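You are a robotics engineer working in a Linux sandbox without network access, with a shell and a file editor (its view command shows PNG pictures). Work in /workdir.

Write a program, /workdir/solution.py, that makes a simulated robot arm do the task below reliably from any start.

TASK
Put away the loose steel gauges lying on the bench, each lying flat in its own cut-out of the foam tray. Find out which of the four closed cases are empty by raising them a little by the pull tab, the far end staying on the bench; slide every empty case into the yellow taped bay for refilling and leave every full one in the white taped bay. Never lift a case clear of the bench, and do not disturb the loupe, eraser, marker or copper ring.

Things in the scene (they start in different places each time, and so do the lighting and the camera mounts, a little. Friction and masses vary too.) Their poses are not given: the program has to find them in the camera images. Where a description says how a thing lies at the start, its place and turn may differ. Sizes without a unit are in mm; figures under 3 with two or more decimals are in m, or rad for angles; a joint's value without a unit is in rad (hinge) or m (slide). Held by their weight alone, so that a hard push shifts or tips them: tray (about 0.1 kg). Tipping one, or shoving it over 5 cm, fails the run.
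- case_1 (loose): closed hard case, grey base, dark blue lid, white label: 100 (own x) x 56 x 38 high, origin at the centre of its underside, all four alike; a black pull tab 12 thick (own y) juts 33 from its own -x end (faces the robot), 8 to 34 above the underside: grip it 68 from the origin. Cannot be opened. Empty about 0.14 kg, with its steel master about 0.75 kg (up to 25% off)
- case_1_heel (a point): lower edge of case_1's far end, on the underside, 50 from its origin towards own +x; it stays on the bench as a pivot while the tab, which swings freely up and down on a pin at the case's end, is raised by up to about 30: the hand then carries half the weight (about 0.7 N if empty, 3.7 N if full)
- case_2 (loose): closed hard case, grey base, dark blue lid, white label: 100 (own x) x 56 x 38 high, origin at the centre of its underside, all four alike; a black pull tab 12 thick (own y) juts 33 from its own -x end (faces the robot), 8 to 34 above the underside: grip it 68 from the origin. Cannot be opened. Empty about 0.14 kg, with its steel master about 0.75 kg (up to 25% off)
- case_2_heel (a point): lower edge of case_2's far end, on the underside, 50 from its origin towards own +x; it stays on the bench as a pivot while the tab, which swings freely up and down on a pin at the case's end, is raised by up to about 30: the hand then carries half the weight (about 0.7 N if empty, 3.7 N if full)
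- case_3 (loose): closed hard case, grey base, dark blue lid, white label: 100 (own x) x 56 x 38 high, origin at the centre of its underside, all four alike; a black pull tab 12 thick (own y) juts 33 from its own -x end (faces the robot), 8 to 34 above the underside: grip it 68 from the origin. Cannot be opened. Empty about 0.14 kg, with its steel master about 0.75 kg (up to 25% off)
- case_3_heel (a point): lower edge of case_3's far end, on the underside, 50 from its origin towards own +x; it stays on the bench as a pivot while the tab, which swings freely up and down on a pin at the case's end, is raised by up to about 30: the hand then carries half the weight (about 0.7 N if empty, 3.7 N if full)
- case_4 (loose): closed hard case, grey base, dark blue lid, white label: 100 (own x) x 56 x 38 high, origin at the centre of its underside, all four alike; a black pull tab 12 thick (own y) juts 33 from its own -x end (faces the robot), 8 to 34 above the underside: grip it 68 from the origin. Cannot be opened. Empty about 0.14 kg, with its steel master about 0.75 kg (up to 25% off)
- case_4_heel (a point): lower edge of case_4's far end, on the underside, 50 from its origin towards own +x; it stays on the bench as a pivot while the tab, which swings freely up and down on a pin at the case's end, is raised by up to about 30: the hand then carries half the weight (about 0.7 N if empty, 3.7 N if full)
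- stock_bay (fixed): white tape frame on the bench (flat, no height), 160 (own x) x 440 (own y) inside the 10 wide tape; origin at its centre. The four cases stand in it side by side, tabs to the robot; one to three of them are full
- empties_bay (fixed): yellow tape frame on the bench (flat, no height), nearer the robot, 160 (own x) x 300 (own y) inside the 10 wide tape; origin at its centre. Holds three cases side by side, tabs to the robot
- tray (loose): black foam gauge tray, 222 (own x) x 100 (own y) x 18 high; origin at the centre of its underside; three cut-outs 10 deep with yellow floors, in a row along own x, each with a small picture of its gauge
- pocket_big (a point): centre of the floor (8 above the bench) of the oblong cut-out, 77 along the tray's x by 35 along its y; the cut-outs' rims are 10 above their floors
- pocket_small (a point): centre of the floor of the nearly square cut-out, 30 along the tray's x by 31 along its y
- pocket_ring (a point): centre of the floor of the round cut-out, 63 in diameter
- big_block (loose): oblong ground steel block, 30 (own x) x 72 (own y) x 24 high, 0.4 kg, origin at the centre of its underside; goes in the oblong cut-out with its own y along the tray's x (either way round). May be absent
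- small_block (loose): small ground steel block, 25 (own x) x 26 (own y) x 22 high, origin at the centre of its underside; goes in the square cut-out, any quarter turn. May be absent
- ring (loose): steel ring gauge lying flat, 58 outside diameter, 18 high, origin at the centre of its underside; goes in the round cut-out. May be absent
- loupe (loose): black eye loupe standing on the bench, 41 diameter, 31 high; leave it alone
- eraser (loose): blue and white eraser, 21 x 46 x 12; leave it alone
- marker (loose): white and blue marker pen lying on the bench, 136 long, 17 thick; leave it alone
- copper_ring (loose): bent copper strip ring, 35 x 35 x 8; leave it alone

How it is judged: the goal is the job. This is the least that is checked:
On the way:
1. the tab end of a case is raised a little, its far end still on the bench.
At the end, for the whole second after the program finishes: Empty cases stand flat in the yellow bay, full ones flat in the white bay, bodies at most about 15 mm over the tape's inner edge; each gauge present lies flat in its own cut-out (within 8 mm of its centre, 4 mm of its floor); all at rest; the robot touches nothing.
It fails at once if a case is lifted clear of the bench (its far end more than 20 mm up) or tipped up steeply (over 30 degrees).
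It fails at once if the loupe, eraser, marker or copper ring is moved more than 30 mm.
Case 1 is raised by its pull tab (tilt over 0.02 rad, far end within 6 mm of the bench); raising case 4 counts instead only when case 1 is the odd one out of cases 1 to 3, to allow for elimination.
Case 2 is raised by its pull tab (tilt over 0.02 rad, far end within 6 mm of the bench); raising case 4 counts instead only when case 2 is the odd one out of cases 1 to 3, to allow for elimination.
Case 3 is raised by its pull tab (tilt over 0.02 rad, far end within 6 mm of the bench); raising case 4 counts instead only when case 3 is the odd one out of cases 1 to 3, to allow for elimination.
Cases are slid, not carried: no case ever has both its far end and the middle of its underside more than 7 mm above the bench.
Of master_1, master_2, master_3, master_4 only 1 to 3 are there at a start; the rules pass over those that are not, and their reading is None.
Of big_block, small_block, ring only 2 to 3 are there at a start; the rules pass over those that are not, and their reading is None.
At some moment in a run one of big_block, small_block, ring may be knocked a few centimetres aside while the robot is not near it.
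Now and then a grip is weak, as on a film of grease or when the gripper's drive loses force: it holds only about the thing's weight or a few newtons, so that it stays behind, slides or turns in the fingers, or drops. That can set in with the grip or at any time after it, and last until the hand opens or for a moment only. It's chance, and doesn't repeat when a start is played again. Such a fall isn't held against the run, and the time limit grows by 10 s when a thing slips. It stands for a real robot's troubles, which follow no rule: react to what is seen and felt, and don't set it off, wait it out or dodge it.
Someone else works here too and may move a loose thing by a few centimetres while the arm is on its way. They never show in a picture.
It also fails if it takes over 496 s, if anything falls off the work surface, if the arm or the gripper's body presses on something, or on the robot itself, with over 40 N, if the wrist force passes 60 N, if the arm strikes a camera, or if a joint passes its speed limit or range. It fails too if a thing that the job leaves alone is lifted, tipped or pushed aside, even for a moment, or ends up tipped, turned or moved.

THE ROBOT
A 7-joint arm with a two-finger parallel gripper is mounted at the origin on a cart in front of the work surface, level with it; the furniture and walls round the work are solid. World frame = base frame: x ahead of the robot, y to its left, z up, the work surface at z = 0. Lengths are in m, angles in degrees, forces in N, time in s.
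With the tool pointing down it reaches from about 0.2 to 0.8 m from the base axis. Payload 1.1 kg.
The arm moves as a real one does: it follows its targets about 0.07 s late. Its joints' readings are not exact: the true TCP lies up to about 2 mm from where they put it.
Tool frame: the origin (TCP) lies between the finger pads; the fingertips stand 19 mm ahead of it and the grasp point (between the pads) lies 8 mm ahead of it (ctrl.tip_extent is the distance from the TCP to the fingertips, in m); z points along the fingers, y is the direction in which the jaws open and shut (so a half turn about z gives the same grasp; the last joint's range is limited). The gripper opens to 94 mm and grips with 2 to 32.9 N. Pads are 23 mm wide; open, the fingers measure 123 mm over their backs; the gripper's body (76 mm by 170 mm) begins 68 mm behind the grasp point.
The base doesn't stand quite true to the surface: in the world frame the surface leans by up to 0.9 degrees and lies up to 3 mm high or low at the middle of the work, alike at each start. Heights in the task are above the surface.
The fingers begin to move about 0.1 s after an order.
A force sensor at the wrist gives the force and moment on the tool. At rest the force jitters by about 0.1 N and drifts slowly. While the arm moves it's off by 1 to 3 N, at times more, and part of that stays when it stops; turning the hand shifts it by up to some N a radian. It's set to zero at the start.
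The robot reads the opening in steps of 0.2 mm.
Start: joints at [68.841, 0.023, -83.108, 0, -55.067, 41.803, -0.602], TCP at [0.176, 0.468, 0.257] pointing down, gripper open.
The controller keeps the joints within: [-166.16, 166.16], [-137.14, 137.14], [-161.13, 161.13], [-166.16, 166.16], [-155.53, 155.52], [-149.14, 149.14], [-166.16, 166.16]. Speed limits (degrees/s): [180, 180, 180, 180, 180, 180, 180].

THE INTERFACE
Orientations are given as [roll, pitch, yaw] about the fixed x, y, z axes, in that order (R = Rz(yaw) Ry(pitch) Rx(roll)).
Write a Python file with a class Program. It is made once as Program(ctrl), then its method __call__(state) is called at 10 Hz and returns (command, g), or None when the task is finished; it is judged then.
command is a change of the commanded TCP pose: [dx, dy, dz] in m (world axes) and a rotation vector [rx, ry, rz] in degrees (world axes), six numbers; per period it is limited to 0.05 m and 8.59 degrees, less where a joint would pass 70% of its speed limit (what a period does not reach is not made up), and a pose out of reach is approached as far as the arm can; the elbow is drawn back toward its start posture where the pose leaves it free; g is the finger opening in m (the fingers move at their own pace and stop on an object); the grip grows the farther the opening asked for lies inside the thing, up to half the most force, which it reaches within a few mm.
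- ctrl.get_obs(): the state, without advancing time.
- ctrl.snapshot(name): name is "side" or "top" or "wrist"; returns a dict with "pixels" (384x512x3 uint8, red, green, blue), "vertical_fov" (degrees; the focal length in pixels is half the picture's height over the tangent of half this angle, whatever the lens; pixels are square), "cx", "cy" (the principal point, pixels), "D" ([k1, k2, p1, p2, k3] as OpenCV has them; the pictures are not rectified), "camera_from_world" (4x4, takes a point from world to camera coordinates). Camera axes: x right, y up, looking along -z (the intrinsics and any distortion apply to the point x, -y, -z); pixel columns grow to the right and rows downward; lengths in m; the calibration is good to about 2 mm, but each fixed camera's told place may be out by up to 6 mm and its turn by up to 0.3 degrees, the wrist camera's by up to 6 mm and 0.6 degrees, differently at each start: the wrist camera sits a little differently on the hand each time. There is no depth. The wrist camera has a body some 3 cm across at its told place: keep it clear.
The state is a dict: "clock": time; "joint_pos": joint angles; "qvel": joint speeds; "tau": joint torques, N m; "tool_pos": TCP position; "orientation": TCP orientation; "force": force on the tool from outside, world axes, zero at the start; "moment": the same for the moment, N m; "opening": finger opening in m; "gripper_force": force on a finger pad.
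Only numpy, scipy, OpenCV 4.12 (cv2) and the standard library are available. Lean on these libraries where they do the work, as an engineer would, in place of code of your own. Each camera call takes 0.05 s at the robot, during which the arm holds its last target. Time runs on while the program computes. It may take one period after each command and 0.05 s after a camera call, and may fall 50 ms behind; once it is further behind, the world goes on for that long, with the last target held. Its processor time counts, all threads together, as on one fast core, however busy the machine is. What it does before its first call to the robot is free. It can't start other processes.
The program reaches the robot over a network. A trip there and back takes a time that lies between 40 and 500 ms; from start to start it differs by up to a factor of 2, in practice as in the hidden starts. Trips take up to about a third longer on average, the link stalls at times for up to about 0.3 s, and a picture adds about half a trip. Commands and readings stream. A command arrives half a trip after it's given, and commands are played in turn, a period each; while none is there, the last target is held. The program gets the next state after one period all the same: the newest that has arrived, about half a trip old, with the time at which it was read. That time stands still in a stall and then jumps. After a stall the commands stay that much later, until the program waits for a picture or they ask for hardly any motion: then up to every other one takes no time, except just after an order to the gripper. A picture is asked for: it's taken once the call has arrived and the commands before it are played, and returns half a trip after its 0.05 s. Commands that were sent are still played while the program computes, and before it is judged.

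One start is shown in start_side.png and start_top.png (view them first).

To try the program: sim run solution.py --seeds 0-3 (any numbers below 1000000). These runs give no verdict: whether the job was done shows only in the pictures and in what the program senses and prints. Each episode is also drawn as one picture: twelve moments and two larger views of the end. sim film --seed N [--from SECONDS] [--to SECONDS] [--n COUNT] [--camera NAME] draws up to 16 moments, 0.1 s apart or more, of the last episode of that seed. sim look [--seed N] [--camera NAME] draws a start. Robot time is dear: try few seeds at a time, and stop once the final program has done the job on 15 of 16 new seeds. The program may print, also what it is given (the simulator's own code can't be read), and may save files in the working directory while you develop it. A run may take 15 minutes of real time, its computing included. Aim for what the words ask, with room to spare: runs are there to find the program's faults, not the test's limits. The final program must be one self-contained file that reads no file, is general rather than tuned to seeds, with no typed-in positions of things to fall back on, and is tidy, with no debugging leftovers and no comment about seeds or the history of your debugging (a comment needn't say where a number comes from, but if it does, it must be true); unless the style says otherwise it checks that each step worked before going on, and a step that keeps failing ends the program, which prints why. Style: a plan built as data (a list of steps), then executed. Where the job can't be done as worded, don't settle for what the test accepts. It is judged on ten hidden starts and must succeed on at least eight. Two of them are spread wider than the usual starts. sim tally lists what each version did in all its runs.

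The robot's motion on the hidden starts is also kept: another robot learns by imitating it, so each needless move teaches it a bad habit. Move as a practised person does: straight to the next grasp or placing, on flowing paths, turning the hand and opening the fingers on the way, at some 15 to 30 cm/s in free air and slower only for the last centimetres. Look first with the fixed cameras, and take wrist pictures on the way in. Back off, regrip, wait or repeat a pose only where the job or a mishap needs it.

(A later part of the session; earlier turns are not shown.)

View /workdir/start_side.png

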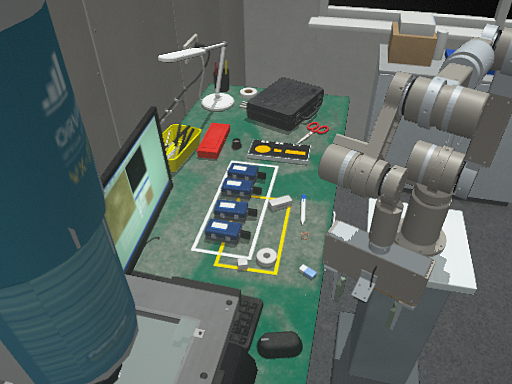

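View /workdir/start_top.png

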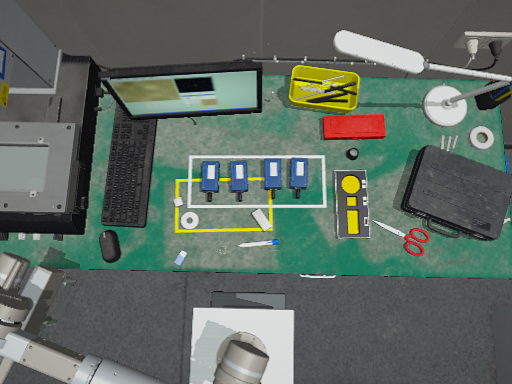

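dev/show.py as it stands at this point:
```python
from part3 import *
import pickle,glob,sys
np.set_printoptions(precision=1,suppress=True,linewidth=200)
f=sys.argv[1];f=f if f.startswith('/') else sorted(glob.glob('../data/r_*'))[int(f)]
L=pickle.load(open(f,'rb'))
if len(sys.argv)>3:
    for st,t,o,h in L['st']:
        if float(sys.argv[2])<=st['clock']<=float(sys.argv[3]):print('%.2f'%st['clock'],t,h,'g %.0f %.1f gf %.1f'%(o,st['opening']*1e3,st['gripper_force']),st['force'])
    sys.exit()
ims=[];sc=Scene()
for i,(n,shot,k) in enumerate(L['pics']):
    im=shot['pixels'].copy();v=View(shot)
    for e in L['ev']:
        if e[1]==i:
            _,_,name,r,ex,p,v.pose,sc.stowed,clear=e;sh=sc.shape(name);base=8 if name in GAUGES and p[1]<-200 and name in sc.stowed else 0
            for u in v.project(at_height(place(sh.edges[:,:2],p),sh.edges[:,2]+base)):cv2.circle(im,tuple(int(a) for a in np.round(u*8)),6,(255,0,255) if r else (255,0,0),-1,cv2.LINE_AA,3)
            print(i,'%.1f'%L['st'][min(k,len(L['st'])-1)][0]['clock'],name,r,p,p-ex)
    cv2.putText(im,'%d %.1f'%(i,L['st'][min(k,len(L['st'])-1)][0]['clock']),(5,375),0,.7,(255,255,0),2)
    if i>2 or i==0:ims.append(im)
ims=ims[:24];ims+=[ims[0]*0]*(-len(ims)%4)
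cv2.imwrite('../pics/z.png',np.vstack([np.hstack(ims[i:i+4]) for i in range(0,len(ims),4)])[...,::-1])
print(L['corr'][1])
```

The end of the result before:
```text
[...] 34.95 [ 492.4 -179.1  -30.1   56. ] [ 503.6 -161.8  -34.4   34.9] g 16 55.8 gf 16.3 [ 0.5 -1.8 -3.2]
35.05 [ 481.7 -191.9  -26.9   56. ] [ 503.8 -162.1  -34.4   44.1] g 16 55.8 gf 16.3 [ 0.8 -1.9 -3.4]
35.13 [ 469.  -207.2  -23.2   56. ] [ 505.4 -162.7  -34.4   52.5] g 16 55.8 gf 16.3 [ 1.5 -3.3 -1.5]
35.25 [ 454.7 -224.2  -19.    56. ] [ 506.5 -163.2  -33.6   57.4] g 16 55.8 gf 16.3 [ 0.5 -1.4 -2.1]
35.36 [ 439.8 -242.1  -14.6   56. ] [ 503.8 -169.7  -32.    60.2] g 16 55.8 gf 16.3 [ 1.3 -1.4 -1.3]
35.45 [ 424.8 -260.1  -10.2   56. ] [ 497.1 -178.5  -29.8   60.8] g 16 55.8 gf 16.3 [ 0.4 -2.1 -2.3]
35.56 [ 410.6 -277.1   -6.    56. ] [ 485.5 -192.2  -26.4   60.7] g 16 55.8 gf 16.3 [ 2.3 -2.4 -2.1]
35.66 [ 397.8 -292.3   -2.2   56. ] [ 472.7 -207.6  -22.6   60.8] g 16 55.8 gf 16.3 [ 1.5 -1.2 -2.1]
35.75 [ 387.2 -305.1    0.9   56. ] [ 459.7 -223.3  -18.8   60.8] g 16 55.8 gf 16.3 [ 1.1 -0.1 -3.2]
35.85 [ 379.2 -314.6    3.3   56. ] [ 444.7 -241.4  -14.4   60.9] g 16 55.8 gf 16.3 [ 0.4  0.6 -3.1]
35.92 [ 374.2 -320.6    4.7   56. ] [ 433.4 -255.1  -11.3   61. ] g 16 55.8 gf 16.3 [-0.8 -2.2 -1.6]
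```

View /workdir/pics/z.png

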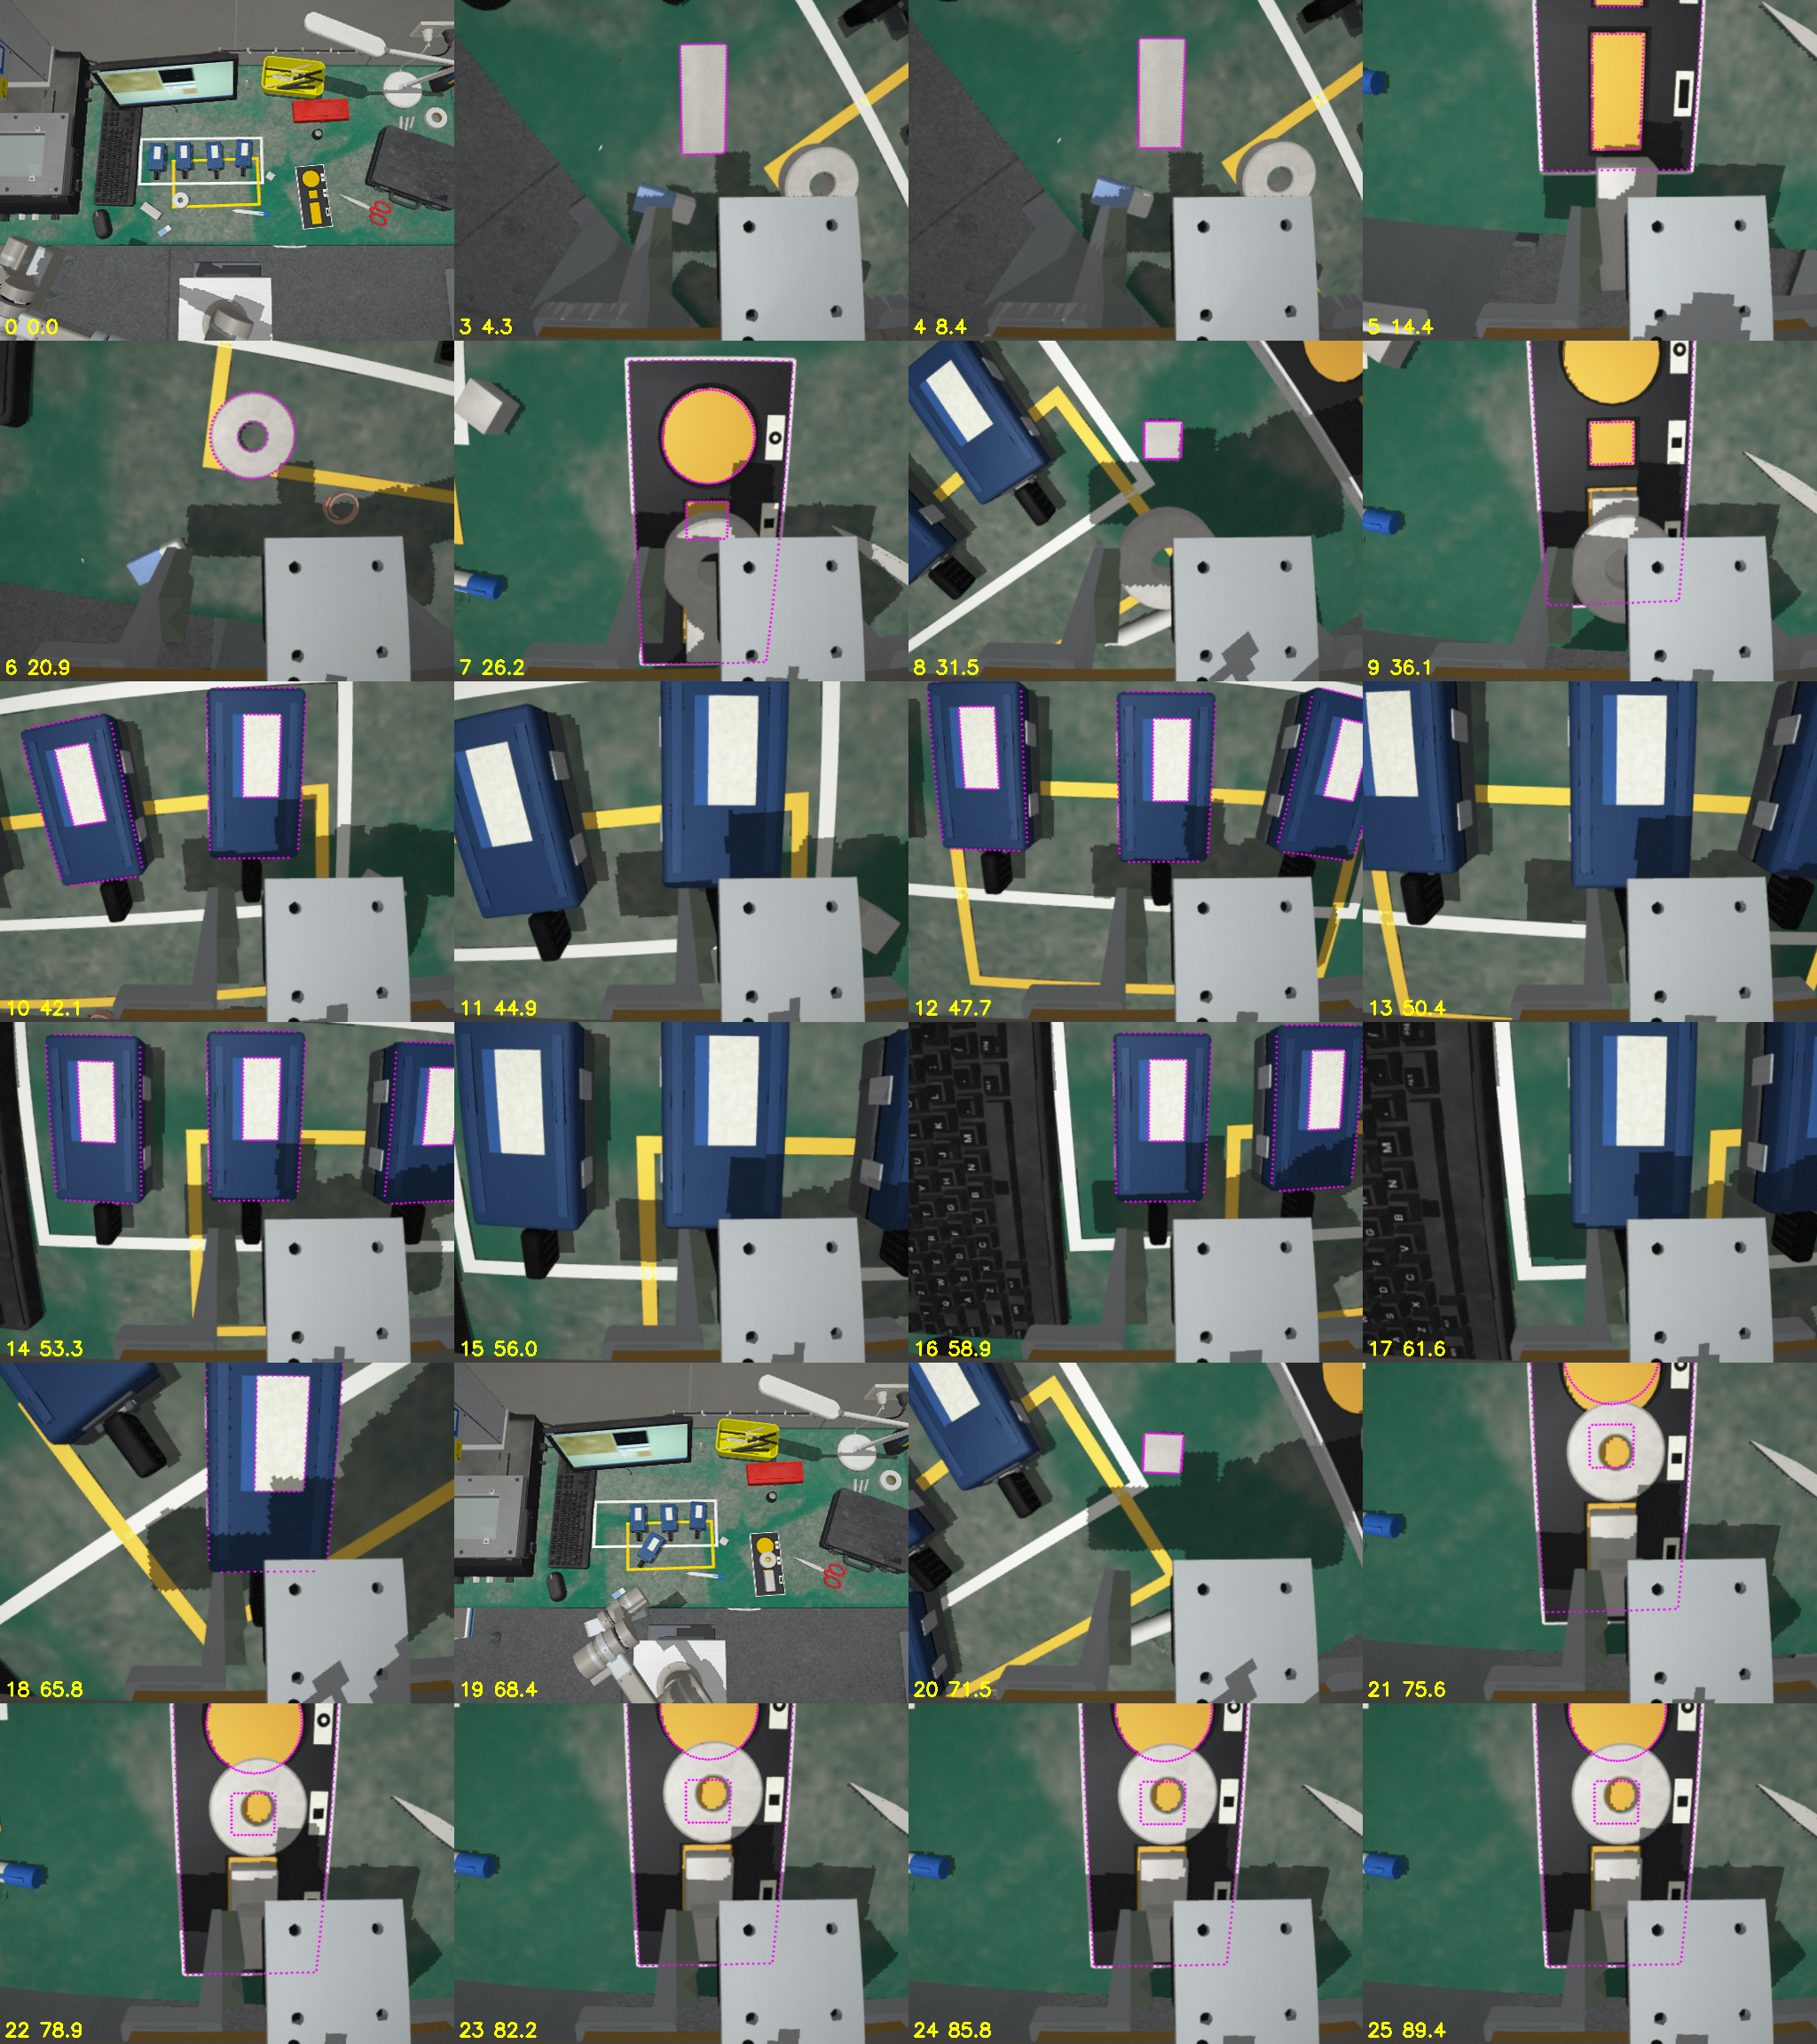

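```bash
cd /workdir/dev; python3 show.py -1 10 11.6; echo; python3 show.py -1 14 19;echo; python3 show.py -1 43.3 47; echo; python3 show.py -1 54.5 58; echo; python3 show.py -1 60 67
```

```text
10.07 [379.4 264.6  55.   10.8] [378.6 261.3  54.7  50.2] g 48 47.9 gf 0.0 [-0.1  1.  -1. ]
10.16 [379.4 264.6  55.   10.5] [381.9 264.6  54.8  45. ] g 48 47.9 gf 0.0 [ 0.2  1.3 -0.4]
10.28 [379.4 264.6  55.   10.5] [382.6 266.   54.9  34.5] g 20 47.9 gf 0.0 [-0.7 -0.7 -0. ]
10.38 [379.4 264.6  55.   10.5] [380.8 265.3  54.9  23.2] g 20 47.9 gf 0.0 [-0.   0.  -0.8]
10.48 [379.4 264.6  55.   10.5] [379.9 265.   54.9  15.8] g 20 47.9 gf 0.0 [ 0.7  0.1 -0.4]
10.58 [379.4 264.6  55.   10.5] [379.6 265.   55.   12.1] g 20 47.9 gf 0.0 [ 0.1 -0.  -0. ]
10.68 [379.4 264.6  55.   14.1] [379.6 265.   55.   11.4] g 20 47.9 gf 0.0 [ 0.2 -0.1  0.2]
10.76 [379.4 264.6  55.   23.7] [379.6 265.1  55.   11.4] g 20 46.5 gf 0.0 [ 0.2 -0.1  0.2]
10.88 [379.4 264.6  55.   36.3] [379.6 265.2  55.   11.4] g 20 29.9 gf 16.4 [-0.1 -0.   0.3]
10.98 [379.3 263.9  54.9  47.9] [379.6 265.1  55.   11.4] g 20 29.9 gf 16.4 [-0.3  0.4  0.6]
11.07 [378.9 260.9  54.6  55. ] [379.6 265.2  55.   11.4] g 20 29.9 gf 16.4 [-0.5  0.4  0.6]
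11.18 [378.2 255.2  54.2  56. ] [379.6 265.2  55.   11.4] g 20 29.9 gf 16.4 [ 0.1  0.8 -1. ]
11.28 [377.1 247.   53.5  56. ] [375.4 262.1  55.   14.6] g 20 29.9 gf 16.4 [-1.4 -0.3 -5. ]
11.38 [375.8 236.3  52.6  56. ] [374.7 261.5  54.9  27. ] g 20 29.9 gf 16.4 [-0.4 -1.2 -4.4]
11.48 [374.1 223.2  51.5  56. ] [378.3 263.8  54.9  44.4] g 20 29.9 gf 16.4 [ 0.4  0.2 -4.6]
11.58 [372.2 207.9  50.2  56. ] [378.4 263.7  54.9  54.6] g 20 29.9 gf 16.4 [ 0.2  0.4 -3.3]

14.08 [ 304.2 -325.6    5.5   56. ] [ 308.  -264.9   10.1   56.1] g 20 29.9 gf 16.4 [ 0.3 -0.4 -2.1]
14.18 [ 303.8 -329.     5.2   56. ] [ 306.  -280.7    8.8   56.1] g 20 29.9 gf 16.4 [ 0.1 -0.5 -3.6]
14.25 [ 303.7 -329.7    5.1   56. ] [ 305.2 -290.4    8.    56.3] g 20 29.9 gf 16.4 [ 1.1 -0.9 -4.4]
14.36 [ 307.2 -329.4    5.2   56. ] [ 305.2 -305.     6.9   56.8] g 20 29.9 gf 16.4 [ 0.9 -1.3 -4.1]
15.05 [ 316.8 -328.5    5.2   56. ] [ 303.6 -329.4    5.1   56.7] g 20 29.9 gf 16.4 [ 0.8 -0.8 -4.1]
15.14 [ 330.8 -327.1    5.2   56. ] [ 303.6 -329.4    5.1   56.7] g 20 29.9 gf 16.4 [ 0.7 -0.6 -4.2]
15.22 [ 346.3 -325.6    5.2   56. ] [ 303.6 -329.5    5.1   56.7] g 20 29.9 gf 16.4 [ 0.7 -0.7 -4. ]
15.32 [ 360.2 -324.3    5.2   55.9] [ 303.7 -329.6    5.1   56.8] g 20 29.9 gf 16.4 [ 0.5 -0.6 -4.4]
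15.44 [ 369.8 -323.4    5.3   53.2] [ 306.  -331.1    4.8   57.1] g 20 29.9 gf 16.4 [ 0.  -1.3 -3.9]
15.54 [ 373.2 -323.     5.3   47.5] [ 315.1 -330.5    4.7   57.1] g 20 29.9 gf 16.4 [-0.4 -1.7 -4.2]
15.64 [ 373.2 -323.     5.3   40.5] [ 330.1 -328.7    4.9   57. ] g 20 29.9 gf 16.4 [ 2.2 -1.7 -4.3]
15.75 [ 373.2 -323.     5.3   34.6] [ 347.9 -326.2    5.1   56.7] g 20 29.9 gf 16.4 [ 2.3 -1.3 -4.1]
15.83 [ 373.2 -323.     5.3   31.6] [ 360.  -324.5    5.2   56.4] g 20 29.9 gf 16.4 [ 2.  -0.2 -3.6]
15.93 [ 373.2 -323.     5.3   31.5] [ 370.6 -323.2    5.3   54. ] g 20 29.9 gf 16.4 [ 2.1 -0.5 -4.2]
16.03 [ 373.2 -323.     5.3   30.4] [ 373.7 -321.8    5.4   48.7] g 20 29.9 gf 16.4 [ 1.2 -0.2 -4.3]
16.15 [ 373.2 -323.     5.3   29.3] [ 376.8 -324.6    5.4   44. ] g 20 29.9 gf 16.4 [ 1.7 -1.3 -4.3]
16.25 [ 373.2 -323.     5.3   28.2] [ 376.3 -324.3    5.4   38.2] g 20 29.9 gf 16.4 [ 1.2 -1.6 -4. ]
16.35 [ 373.2 -323.     5.3   27.1] [ 374.7 -322.8    5.4   33.8] g 20 29.9 gf 16.4 [ 0.4 -1.2 -4.3]
16.40 [ 373.2 -323.     5.3   26. ] [ 374.4 -322.5    5.4   33.1] g 20 29.9 gf 16.4 [-0.  -1.  -4.1]
16.55 [ 373.2 -323.     5.3   24.9] [ 374.7 -322.8    5.4   32.2] g 20 29.9 gf 16.4 [ 0.7 -0.7 -4. ]
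16.62 [ 373.2 -323.     5.3   23.8] [ 374.5 -322.5    5.4   31.2] g 20 29.9 gf 16.4 [ 0.7 -0.9 -4.2]
16.74 [ 373.2 -323.     5.3   23. ] [ 374.1 -322.2    5.4   29.2] g 20 29.9 gf 16.4 [ 0.6 -0.5 -4.2]
16.85 [ 373.2 -323.     5.3   23. ] [ 374.1 -322.1    5.4   27.8] g 20 29.9 gf 16.4 [ 0.9 -0.8 -4. ]
16.93 [ 373.2 -323.     5.3   23. ] [ 374.1 -322.1    5.4   26.9] g 20 29.9 gf 16.4 [ 1.3 -1.3 -4.2]
17.02 [ 373.2 -323.     5.3   21.9] [ 374.1 -322.1    5.4   25.9] g 20 29.9 gf 16.4 [ 0.8 -1.  -3.7]
17.12 [ 373.2 -323.     5.3   20.8] [ 374.1 -322.     5.4   24.8] g 20 29.9 gf 16.4 [ 0.8 -0.7 -3.3]
17.24 [ 373.2 -323.     5.3   19.7] [ 374.  -321.9    5.4   23.8] g 20 29.9 gf 16.4 [ 0.9 -1.  -4. ]
17.34 [ 373.2 -323.     5.3   19. ] [ 374.  -322.     5.4   23.7] g 20 29.9 gf 16.4 [ 1.3 -0.6 -4.1]
17.44 [ 373.2 -323.     5.3   19. ] [ 373.6 -322.5    5.3   23.7] g 42 29.9 gf 16.4 [ 0.7 -1.3 -4.4]
17.54 [ 373.2 -323.     5.3   19. ] [ 373.7 -323.1    5.3   23.3] g 42 29.9 gf 16.4 [ 0.7 -1.1 -4.4]
17.62 [ 373.2 -323.     5.3   19. ] [ 373.6 -323.1    5.3   22.2] g 42 29.9 gf 16.4 [ 0.7 -0.8 -4.8]
17.73 [ 373.2 -323.     5.3   22.6] [ 373.1 -322.7    5.3   20.5] g 76 29.9 gf 16.4 [ 0.3 -0.6 -4.5]
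17.84 [ 373.2 -323.     5.3   32.4] [ 373.1 -322.7    5.3   19.7] g 76 29.9 gf 16.4 [ 0.6 -0.5 -4.2]
17.95 [ 373.2 -323.     5.3   45.6] [ 373.3 -322.9    5.3   19.6] g 76 35.4 gf 0.0 [ 0.5 -0.2 -0.3]
18.05 [ 373.2 -322.6    5.3   58.5] [ 373.4 -322.9    5.3   19.7] g 76 41.2 gf 0.0 [ 1.  -0.8  0.3]
18.12 [ 373.1 -319.5    5.3   67.5] [ 373.4 -322.9    5.3   19.7] g 76 41.8 gf 0.0 [ 1.  -0.7  0.2]
18.24 [ 372.8 -313.2    5.4   70. ] [ 373.3 -322.8    5.3   19.7] g 76 46.3 gf 0.0 [ 1.  -1.6 -0.8]
18.34 [ 372.4 -303.9    5.5   70. ] [ 370.  -320.2    5.3   24.7] g 76 64.0 gf 0.0 [ 0.2 -0.7 -0.4]
18.42 [ 371.9 -291.7    5.6   70. ] [ 370.3 -320.7    5.2   35.3] g 76 73.5 gf 0.0 [-0.4 -0.3  0.5]
18.54 [ 371.3 -276.8    5.7   70. ] [ 372.4 -323.     5.2   55.9] g 76 75.8 gf 0.0 [ 0.1 -0.7  1.4]
18.64 [ 370.6 -259.3    5.9   70. ] [ 371.8 -322.6    4.9   67.1] g 76 76.0 gf 0.0 [-0.  -0.5  0.3]
18.72 [ 369.7 -239.5    6.1   70. ] [ 372.5 -320.2    4.9   72.3] g 76 76.0 gf 0.0 [ 0.6 -0.9 -0.2]
18.83 [ 368.8 -217.6    6.3   70. ] [ 373.5 -310.2    5.1   74.9] g 76 76.0 gf 0.0 [0.6 0.5 0.2]
18.95 [ 367.8 -194.1    6.6   70. ] [ 372.1 -293.9    5.4   72.5] g 76 76.0 gf 0.0 [ 1.  -0.2 -0.9]

43.30 [521.9 -61.2  -3.3  14.8] [524.2 -61.7  -3.4  57.9] g 30 30.1 gf 0.0 [ 1.2 -1.7  0.9]
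43.41 [521.9 -61.2  -3.3  12.1] [526.  -61.8  -3.4  51.4] g 30 30.1 gf 0.0 [ 0.8 -1.1 -0. ]
43.50 [521.9 -61.2  -3.3  12. ] [524.6 -61.4  -3.4  41.8] g 30 30.1 gf 0.0 [ 1.2 -0.3  0.2]
43.59 [521.9 -61.2  -3.3  12. ] [523.1 -61.1  -3.3  31.5] g 2 30.1 gf 0.0 [ 1.2 -1.  -0.9]
43.70 [521.9 -61.2  -3.3  12. ] [522.2 -60.8  -3.3  21.5] g 2 30.1 gf 0.0 [ 1.3 -1.1 -0.1]
43.80 [521.9 -61.2  -3.3  12. ] [521.9 -60.6  -3.3  15.2] g 2 30.1 gf 0.0 [ 1.2 -1.1  0.3]
43.88 [521.9 -61.2  -3.3  12. ] [521.8 -60.5  -3.3  13. ] g 2 30.1 gf 0.0 [ 1.3 -1.3 -0.3]
44.01 [521.9 -61.2  -3.3  12. ] [522.  -60.6  -3.3  12.5] g 2 30.1 gf 0.0 [ 1.  -1.2 -0.1]
44.10 [522.1 -61.2  -3.3  12.7] [522.  -60.5  -3.3  12.5] g 2 23.2 gf 0.0 [ 1.1 -1.2 -0.1]
44.21 [522.6 -61.2  -3.3  14.5] [522.  -60.6  -3.3  12.5] g 2 11.9 gf 16.4 [ 0.9 -1.1 -0.1]
44.28 [523.2 -61.3  -3.3  17. ] [522.1 -60.6  -3.3  12.5] g 2 11.9 gf 16.4 [ 1.  -0.9 -0.1]
44.40 [523.9 -61.3  -3.3  19.5] [522.1 -60.6  -3.3  12.5] g 2 11.9 gf 16.4 [ 1.  -1.  -0.2]
44.49 [524.3 -61.3  -3.3  21.3] [522.  -60.6  -3.3  12.5] g 2 11.9 gf 16.4 [ 0.9 -1.1 -0. ]
44.57 [524.5 -61.4  -3.3  22. ] [522.  -60.6  -3.3  12.5] g 2 11.9 gf 16.4 [ 0.9 -1.  -0.1]
44.68 [524.5 -61.4  -3.3  22. ] [522.1 -60.6  -3.3  12.5] g 2 11.9 gf 16.4 [ 0.9 -1.1 -0.1]
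44.80 [524.5 -61.4  -3.3  22. ] [521.2 -60.5  -3.2  12.6] g 2 11.9 gf 16.4 [ 1.9 -1.3 -2.6]
44.91 [524.5 -61.4  -3.3  22. ] [520.3 -60.5  -3.2  14.1] g 2 11.9 gf 16.4 [ 1.7 -0.6 -3.9]
45.57 [524.5 -61.4  -3.3  22. ] [524.5 -61.1  -3.3  22.7] g 2 11.9 gf 16.4 [-0.1 -1.2 -3.5]
45.67 [524.5 -61.4  -3.3  22. ] [524.5 -61.1  -3.3  22.7] g 2 11.9 gf 16.4 [-0.2 -0.9 -3.6]
45.76 [524.3 -61.3  -3.3  21. ] [524.6 -61.1  -3.3  22.7] g 2 11.9 gf 16.4 [-0.1 -0.9 -3.5]
45.85 [523.6 -61.3  -3.3  18.5] [524.6 -61.1  -3.3  22.8] g 2 11.9 gf 16.4 [ 0.1 -1.1 -3.5]
45.96 [522.8 -61.3  -3.3  15.5] [524.6 -61.1  -3.3  22.8] g 2 11.9 gf 16.4 [ 0.1 -0.9 -3.7]
46.06 [522.2 -61.2  -3.3  13. ] [524.6 -61.1  -3.3  22.8] g 2 11.9 gf 16.4 [-0.1 -1.  -3.5]
46.17 [521.9 -61.2  -3.3  12. ] [524.6 -61.1  -3.3  22.8] g 2 11.9 gf 16.4 [ 0.  -0.9 -3.5]
46.26 [521.9 -61.2  -3.3  12. ] [524.6 -61.1  -3.3  22.8] g 30 11.9 gf 16.4 [ 0.1 -1.1 -3.5]
46.36 [521.9 -61.2  -3.3  12. ] [524.7 -61.1  -3.3  22.8] g 30 11.9 gf 16.4 [-0.9 -0.9 -3.9]
46.45 [521.9 -61.2  -3.3  15.6] [526.3 -61.3  -3.3  22.6] g 30 11.9 gf 16.4 [ 0.7 -0.5 -3.7]
46.52 [521.9 -61.2  -3.3  25.3] [525.9 -61.2  -3.3  20.9] g 30 11.9 gf 16.4 [ 0.7 -0.9 -4.3]
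46.66 [521.9 -61.2  -3.3  38.2] [525.  -61.1  -3.2  17.8] g 30 11.9 gf 16.4 [ 1.6 -1.  -3.4]
46.77 [521.8 -60.   -3.2  50.5] [524.1 -60.9  -3.2  16. ] g 30 15.2 gf 0.0 [ 0.9 -0.9  0.2]
46.87 [521.1 -52.7  -2.6  58.4] [523.8 -60.9  -3.2  15.4] g 30 27.5 gf 0.0 [ 1.2 -0.6 -0.3]
46.98 [519.9 -39.9  -1.6  60. ] [523.6 -60.9  -3.2  15.4] g 30 29.7 gf 0.0 [ 1.7 -0.5 -0.1]

54.57 [512.2 151.1   2.3  12.1] [515.7 152.5   2.2  52.2] g 30 30.1 gf 0.0 [ 0.6 -1.2 -0.3]
54.67 [512.2 151.1   2.3  12. ] [514.8 152.4   2.2  43.3] g 30 30.1 gf 0.0 [-0. -0.  1.]
54.73 [512.2 151.1   2.3  12. ] [513.9 152.3   2.2  36.9] g 2 30.1 gf 0.0 [-0.2 -0.3  0.2]
54.86 [512.2 151.1   2.3  12. ] [512.4 152.    2.3  24.1] g 2 30.1 gf 0.0 [-0.2 -1.3 -0.5]
54.98 [512.2 151.1   2.3  12. ] [511.9 152.    2.3  15.9] g 2 30.1 gf 0.0 [ 0.4 -0.7 -0.3]
55.07 [512.2 151.1   2.3  12. ] [511.8 152.    2.3  12.9] g 2 30.1 gf 0.0 [ 0.3 -1.  -0.5]
55.17 [512.2 151.1   2.3  12. ] [512.  152.1   2.3  12.4] g 2 30.1 gf 0.0 [ 0.9 -0.9 -0.4]
55.26 [512.3 151.1   2.3  12.7] [512.  152.1   2.3  12.4] g 2 27.7 gf 0.0 [ 0.7 -0.8 -0.2]
55.38 [512.8 151.2   2.3  14.5] [512.  152.    2.3  12.4] g 2 11.9 gf 16.4 [ 0.8 -2.   0.1]
55.47 [513.5 151.2   2.3  17. ] [512.  152.1   2.3  12.4] g 2 11.9 gf 16.4 [ 0.9 -1.6  0.1]
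55.58 [514.1 151.2   2.3  19.5] [512.  152.1   2.3  12.4] g 2 11.9 gf 16.4 [ 0.9 -1.9 -0. ]
55.67 [514.6 151.2   2.3  21.3] [512.  152.    2.3  12.4] g 2 11.9 gf 16.4 [ 0.9 -1.8  0.1]
55.76 [514.7 151.2   2.3  22. ] [512.  152.1   2.3  12.4] g 2 11.9 gf 16.4 [ 1.  -1.8  0. ]
55.87 [514.7 151.2   2.3  22. ] [512.  152.    2.3  12.4] g 2 11.9 gf 16.4 [ 1.  -1.7  0. ]
55.96 [514.7 151.2   2.3  22. ] [511.6 152.    2.4  12.5] g 2 11.9 gf 16.4 [ 1.5 -0.9 -2.7]
56.02 [514.7 151.2   2.3  22. ] [510.5 151.6   2.4  13.1] g 2 11.9 gf 16.4 [ 1.9 -0.9 -4. ]
56.75 [514.7 151.2   2.3  22. ] [515.  151.7   2.3  22.7] g 2 11.9 gf 16.4 [ 0.4 -0.3 -3.5]
56.85 [514.7 151.2   2.3  22. ] [515.  151.7   2.3  22.8] g 2 11.9 gf 16.4 [ 0.3 -0.4 -3.6]
56.96 [514.5 151.2   2.3  21. ] [515.  151.6   2.3  22.8] g 2 11.9 gf 16.4 [ 0.1 -0.3 -3.5]
57.07 [513.9 151.2   2.3  18.5] [515.  151.6   2.3  22.8] g 2 11.9 gf 16.4 [ 0.6 -0.  -3.7]
57.15 [513.  151.2   2.3  15.5] [515.  151.6   2.3  22.9] g 2 11.9 gf 16.4 [ 0.7 -0.1 -3.8]
57.27 [512.4 151.1   2.3  13. ] [515.  151.6   2.3  22.9] g 2 11.9 gf 16.4 [ 0.7 -0.3 -3.8]
57.37 [512.2 151.1   2.3  12. ] [515.  151.6   2.3  22.9] g 2 11.9 gf 16.4 [ 0.7 -0.4 -3.8]
57.46 [512.2 151.1   2.3  12. ] [515.  151.6   2.3  22.9] g 30 11.9 gf 16.4 [ 0.7 -0.3 -3.8]
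57.57 [512.2 151.1   2.3  12. ] [515.7 151.8   2.2  22.9] g 30 11.9 gf 16.4 [ 0.1 -1.3 -2.9]
57.66 [512.2 151.1   2.3  15.6] [516.3 152.    2.2  21.9] g 30 11.9 gf 16.4 [ 0.2 -1.3 -4.1]
57.76 [512.2 151.1   2.3  25.3] [515.5 151.8   2.2  19.3] g 30 11.9 gf 16.4 [ 1.3 -0.6 -4.6]
57.85 [512.2 151.1   2.3  38.2] [514.8 151.7   2.2  17.4] g 30 11.9 gf 16.4 [ 1.4 -0.7 -4.1]
57.94 [512.1 152.3   2.2  50.5] [514.1 151.4   2.2  15.9] g 30 14.3 gf 0.0 [ 1.2 -0.5 -0.2]

60.02 [507.9 252.5  -1.3  14.8] [510.6 253.7  -1.3  57.7] g 30 30.1 gf 0.0 [ 1.1 -0.9 -0.8]
60.12 [507.9 252.5  -1.3  12.1] [511.5 254.2  -1.3  51.2] g 30 30.1 gf 0.0 [ 1.2 -1.3 -0. ]
60.22 [507.9 252.5  -1.3  12. ] [510.1 253.7  -1.3  41.5] g 30 30.1 gf 0.0 [0.4 0.4 0.3]
60.32 [507.9 252.5  -1.3  12. ] [508.7 253.2  -1.3  30.5] g 2 30.1 gf 0.0 [ 1.1 -0.4  0. ]
60.42 [507.9 252.5  -1.3  12. ] [507.8 252.8  -1.3  21.1] g 2 30.1 gf 0.0 [ 0.4 -0.9 -0. ]
60.52 [507.9 252.5  -1.3  12. ] [507.9 253.   -1.3  16.2] g 2 30.1 gf 0.0 [ 1.  -0.8 -0.3]
60.61 [507.9 252.5  -1.3  12. ] [507.8 253.   -1.3  13.1] g 2 30.1 gf 0.0 [ 0.9 -1.2 -0.6]
60.72 [507.9 252.5  -1.3  12. ] [507.8 253.   -1.3  12.5] g 2 30.1 gf 0.0 [ 0.9 -1.1  0.2]
60.81 [508.  252.5  -1.3  12.7] [507.9 253.   -1.3  12.5] g 2 26.7 gf 0.0 [ 0.9 -1.2  0.1]
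60.90 [508.5 252.5  -1.3  14.5] [507.9 253.   -1.3  12.5] g 2 11.9 gf 17.5 [ 1.  -0.9  0.7]
61.02 [509.2 252.4  -1.3  17. ] [507.9 253.   -1.3  12.5] g 2 11.9 gf 16.4 [ 1.  -1.5  0.2]
61.12 [509.8 252.4  -1.3  19.5] [507.9 253.   -1.3  12.5] g 2 11.9 gf 16.4 [ 1.  -1.4  0.2]
61.20 [510.3 252.4  -1.3  21.3] [507.9 253.   -1.3  12.5] g 2 11.9 gf 16.4 [ 1.  -1.4  0.2]
61.31 [510.5 252.4  -1.3  22. ] [507.9 253.   -1.3  12.5] g 2 11.9 gf 16.4 [ 1.  -1.3  0.3]
61.41 [510.5 252.4  -1.3  22. ] [507.9 253.   -1.3  12.5] g 2 11.9 gf 16.4 [ 1.  -1.5  0.3]
61.51 [510.5 252.4  -1.3  22. ] [507.3 252.7  -1.3  12.5] g 2 11.9 gf 16.4 [ 1.  -1.3 -0.6]
61.62 [510.5 252.4  -1.3  22. ] [506.6 252.3  -1.3  14.3] g 2 11.9 gf 16.4 [ 0.3 -0.7 -1.4]
62.29 [510.5 252.4  -1.3  22. ] [510.  253.9  -1.2  22.7] g 2 11.9 gf 16.4 [ 1.1 -0.8 -1. ]
62.38 [510.5 252.4  -1.3  22. ] [510.1 253.7  -1.2  22.7] g 2 11.9 gf 16.4 [ 1.  -0.3 -0.7]
62.49 [509.9 252.4  -1.3  21.9] [510.5 253.1  -1.3  22.8] g 2 11.9 gf 16.4 [ 0.8 -0.5 -0.8]
62.58 [508.  252.3  -1.3  21.6] [510.6 252.8  -1.3  22.8] g 2 11.9 gf 16.4 [ 0.7 -0.7 -1. ]
62.67 [505.1 252.3  -1.3  20.8] [510.7 252.8  -1.3  22.8] g 2 11.9 gf 16.4 [ 0.6 -0.6 -0.9]
62.77 [501.4 252.2  -1.3  18.9] [510.7 252.7  -1.3  22.8] g 2 11.9 gf 16.4 [ 0.7 -0.7 -0.9]
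62.87 [496.8 252.1  -1.3  16.1] [510.7 252.7  -1.3  22.8] g 2 11.9 gf 16.4 [ 0.7 -0.7 -1. ]
62.98 [491.  252.   -1.3  13.3] [510.7 252.7  -1.3  23.3] g 2 11.9 gf 16.4 [ 0.6 -0.7 -1.4]
63.08 [483.6 251.8  -1.3  12.8] [511.2 252.9  -1.3  25.6] g 2 11.9 gf 16.4 [ 1.  -0.6  0.1]
63.18 [475.2 251.6  -1.3  13. ] [509.7 252.2  -1.5  25.3] g 2 11.9 gf 16.4 [ 1.  -0.3 -0.4]
63.27 [465.9 251.3  -1.3  13.1] [506.1 250.4  -1.6  22.5] g 2 11.9 gf 16.4 [ 1.4 -1.1 -1.5]
63.38 [455.9 251.   -1.3  13.2] [500.5 249.7  -1.7  18.6] g 2 11.9 gf 16.4 [ 1.2 -1.1 -0.8]
63.48 [445.1 250.6  -1.3  13.3] [493.9 250.3  -1.6  15.1] g 2 11.9 gf 16.4 [ 0.8 -0.2 -0.7]
63.58 [433.9 249.1  -1.3  13.4] [485.9 250.8  -1.5  13.5] g 2 11.9 gf 16.4 [ 1.8 -0.8 -1.5]
63.67 [422.9 245.1  -1.4  13.4] [478.1 251.3  -1.4  13.7] g 2 11.9 gf 16.4 [ 1.1 -0.3 -1.1]
63.78 [412.7 238.5  -1.8  13.5] [467.5 251.5  -1.3  14.2] g 2 11.9 gf 16.4 [ 1.6 -0.5 -1.7]
63.88 [402.8 231.2  -3.5  13.5] [457.4 251.3  -1.3  14.3] g 2 11.9 gf 16.4 [ 1.3 -0.7 -2.1]
63.98 [392.7 225.5  -8.   13.5] [447.5 250.9  -1.3  14.3] g 2 11.9 gf 16.4 [ 0.8 -0.1 -0.4]
64.08 [383.2 221.2 -14.9  13.5] [435.5 249.6  -1.3  14.3] g 2 11.9 gf 16.4 [ 0.5  0.2 -0.6]
64.18 [375.2 213.3 -19.9  13.5] [425.3 246.5  -1.3  14.4] g 2 11.9 gf 16.4 [ 0.6  0.4 -1. ]
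64.29 [369.7 202.7 -22.   13.4] [413.8 240.2  -1.7  14.4] g 2 11.9 gf 16.4 [-0.3 -0.6 -0.4]
64.38 [366.2 192.  -25.2  13.4] [404.1 234.6  -3.1  14.5] g 2 11.9 gf 16.4 [-0.2 -0.1 -0. ]
64.48 [366.4 181.7 -29.5  13.3] [394.  228.7  -7.   14.6] g 2 11.9 gf 16.4 [ 0.4 -1.8 -1.6]
64.59 [370.8 172.1 -31.   13.1] [383.9 222.8 -13.7  14.6] g 2 11.9 gf 16.4 [ 0.9 -0.5 -0.8]
64.68 [377.5 164.7 -31.3  13. ] [375.5 218.  -18.2  14.6] g 2 11.9 gf 16.4 [ 1.1 -0.2 -0.7]
64.77 [384.8 158.9 -31.3  12.9] [369.4 211.3 -20.4  14.6] g 2 11.9 gf 16.4 [ 0.8 -1.  -0.5]
64.89 [391.7 154.2 -31.3  12.8] [364.2 198.2 -24.2  14.5] g 2 11.9 gf 16.4 [ 0.3 -0.7 -0.9]
64.97 [398.  150.1 -31.3  12.7] [363.6 189.6 -27.5  14.5] g 2 11.9 gf 16.4 [ 0.6 -1.   0.2]
65.05 [403.4 146.7 -31.3  12.6] [365.6 182.1 -29.4  14.5] g 2 11.9 gf 16.4 [-0.1 -0.6 -0.5]
65.17 [408.  143.8 -31.3  12.5] [371.3 170.  -30.8  14.1] g 2 11.9 gf 16.4 [ 0.5 -2.5 -0.1]
65.28 [411.6 141.6 -31.3  12.4] [379.  160.7 -31.2  13.1] g 2 11.9 gf 16.4 [ 0.9 -2.4 -0.1]
65.36 [414.1 140.  -31.3  12.2] [386.  156.9 -31.3  13.3] g 2 11.9 gf 16.4 [ 1.  -1.4 -0.8]
65.48 [415.7 139.  -31.3  12. ] [395.6 151.6 -31.4  13.3] g 2 11.9 gf 16.4 [ 1.1 -1.6 -0.3]
65.57 [416.2 138.7 -31.3  12. ] [400.8 148.6 -31.4  13.2] g 2 11.9 gf 16.4 [ 0.8 -1.7 -0. ]
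65.57 [416.2 138.7 -31.3  12. ] [400.8 148.6 -31.4  13.2] g 30 11.9 gf 16.4 [ 0.8 -1.7 -0. ]
65.79 [416.2 138.7 -31.3  12. ] [410.9 142.8 -31.4  13. ] g 30 11.9 gf 16.4 [ 1.4 -1.8  0.1]
65.84 [416.2 138.7 -31.3  15.2] [412.4 141.9 -31.4  12.9] g 30 11.9 gf 16.4 [ 1.  -1.5 -0.4]
66.61 [416.2 138.7 -31.3  24.3] [416.6 138.8 -31.3  12.9] g 30 29.9 gf 0.0 [ 1.2 -1.6 -0.2]
66.70 [416.2 138.7 -31.3  38.4] [416.5 138.8 -31.3  12.9] g 30 30.1 gf 0.0 [ 1.1 -1.7 -0.2]
66.81 [416.2 138.7 -31.3  56.1] [416.5 138.8 -31.3  12.9] g 30 30.1 gf 0.0 [ 1.2 -1.6 -0.3]
66.92 [416.2 138.7 -31.3  75.3] [416.3 138.7 -31.3  12.9] g 30 30.1 gf 0.0 [ 0.8 -1.2 -0.2]
66.99 [416.  138.7 -31.3  94.1] [416.4 138.7 -31.3  13.6] g 30 30.1 gf 0.0 [ 1.4 -1.  -0.4]
```

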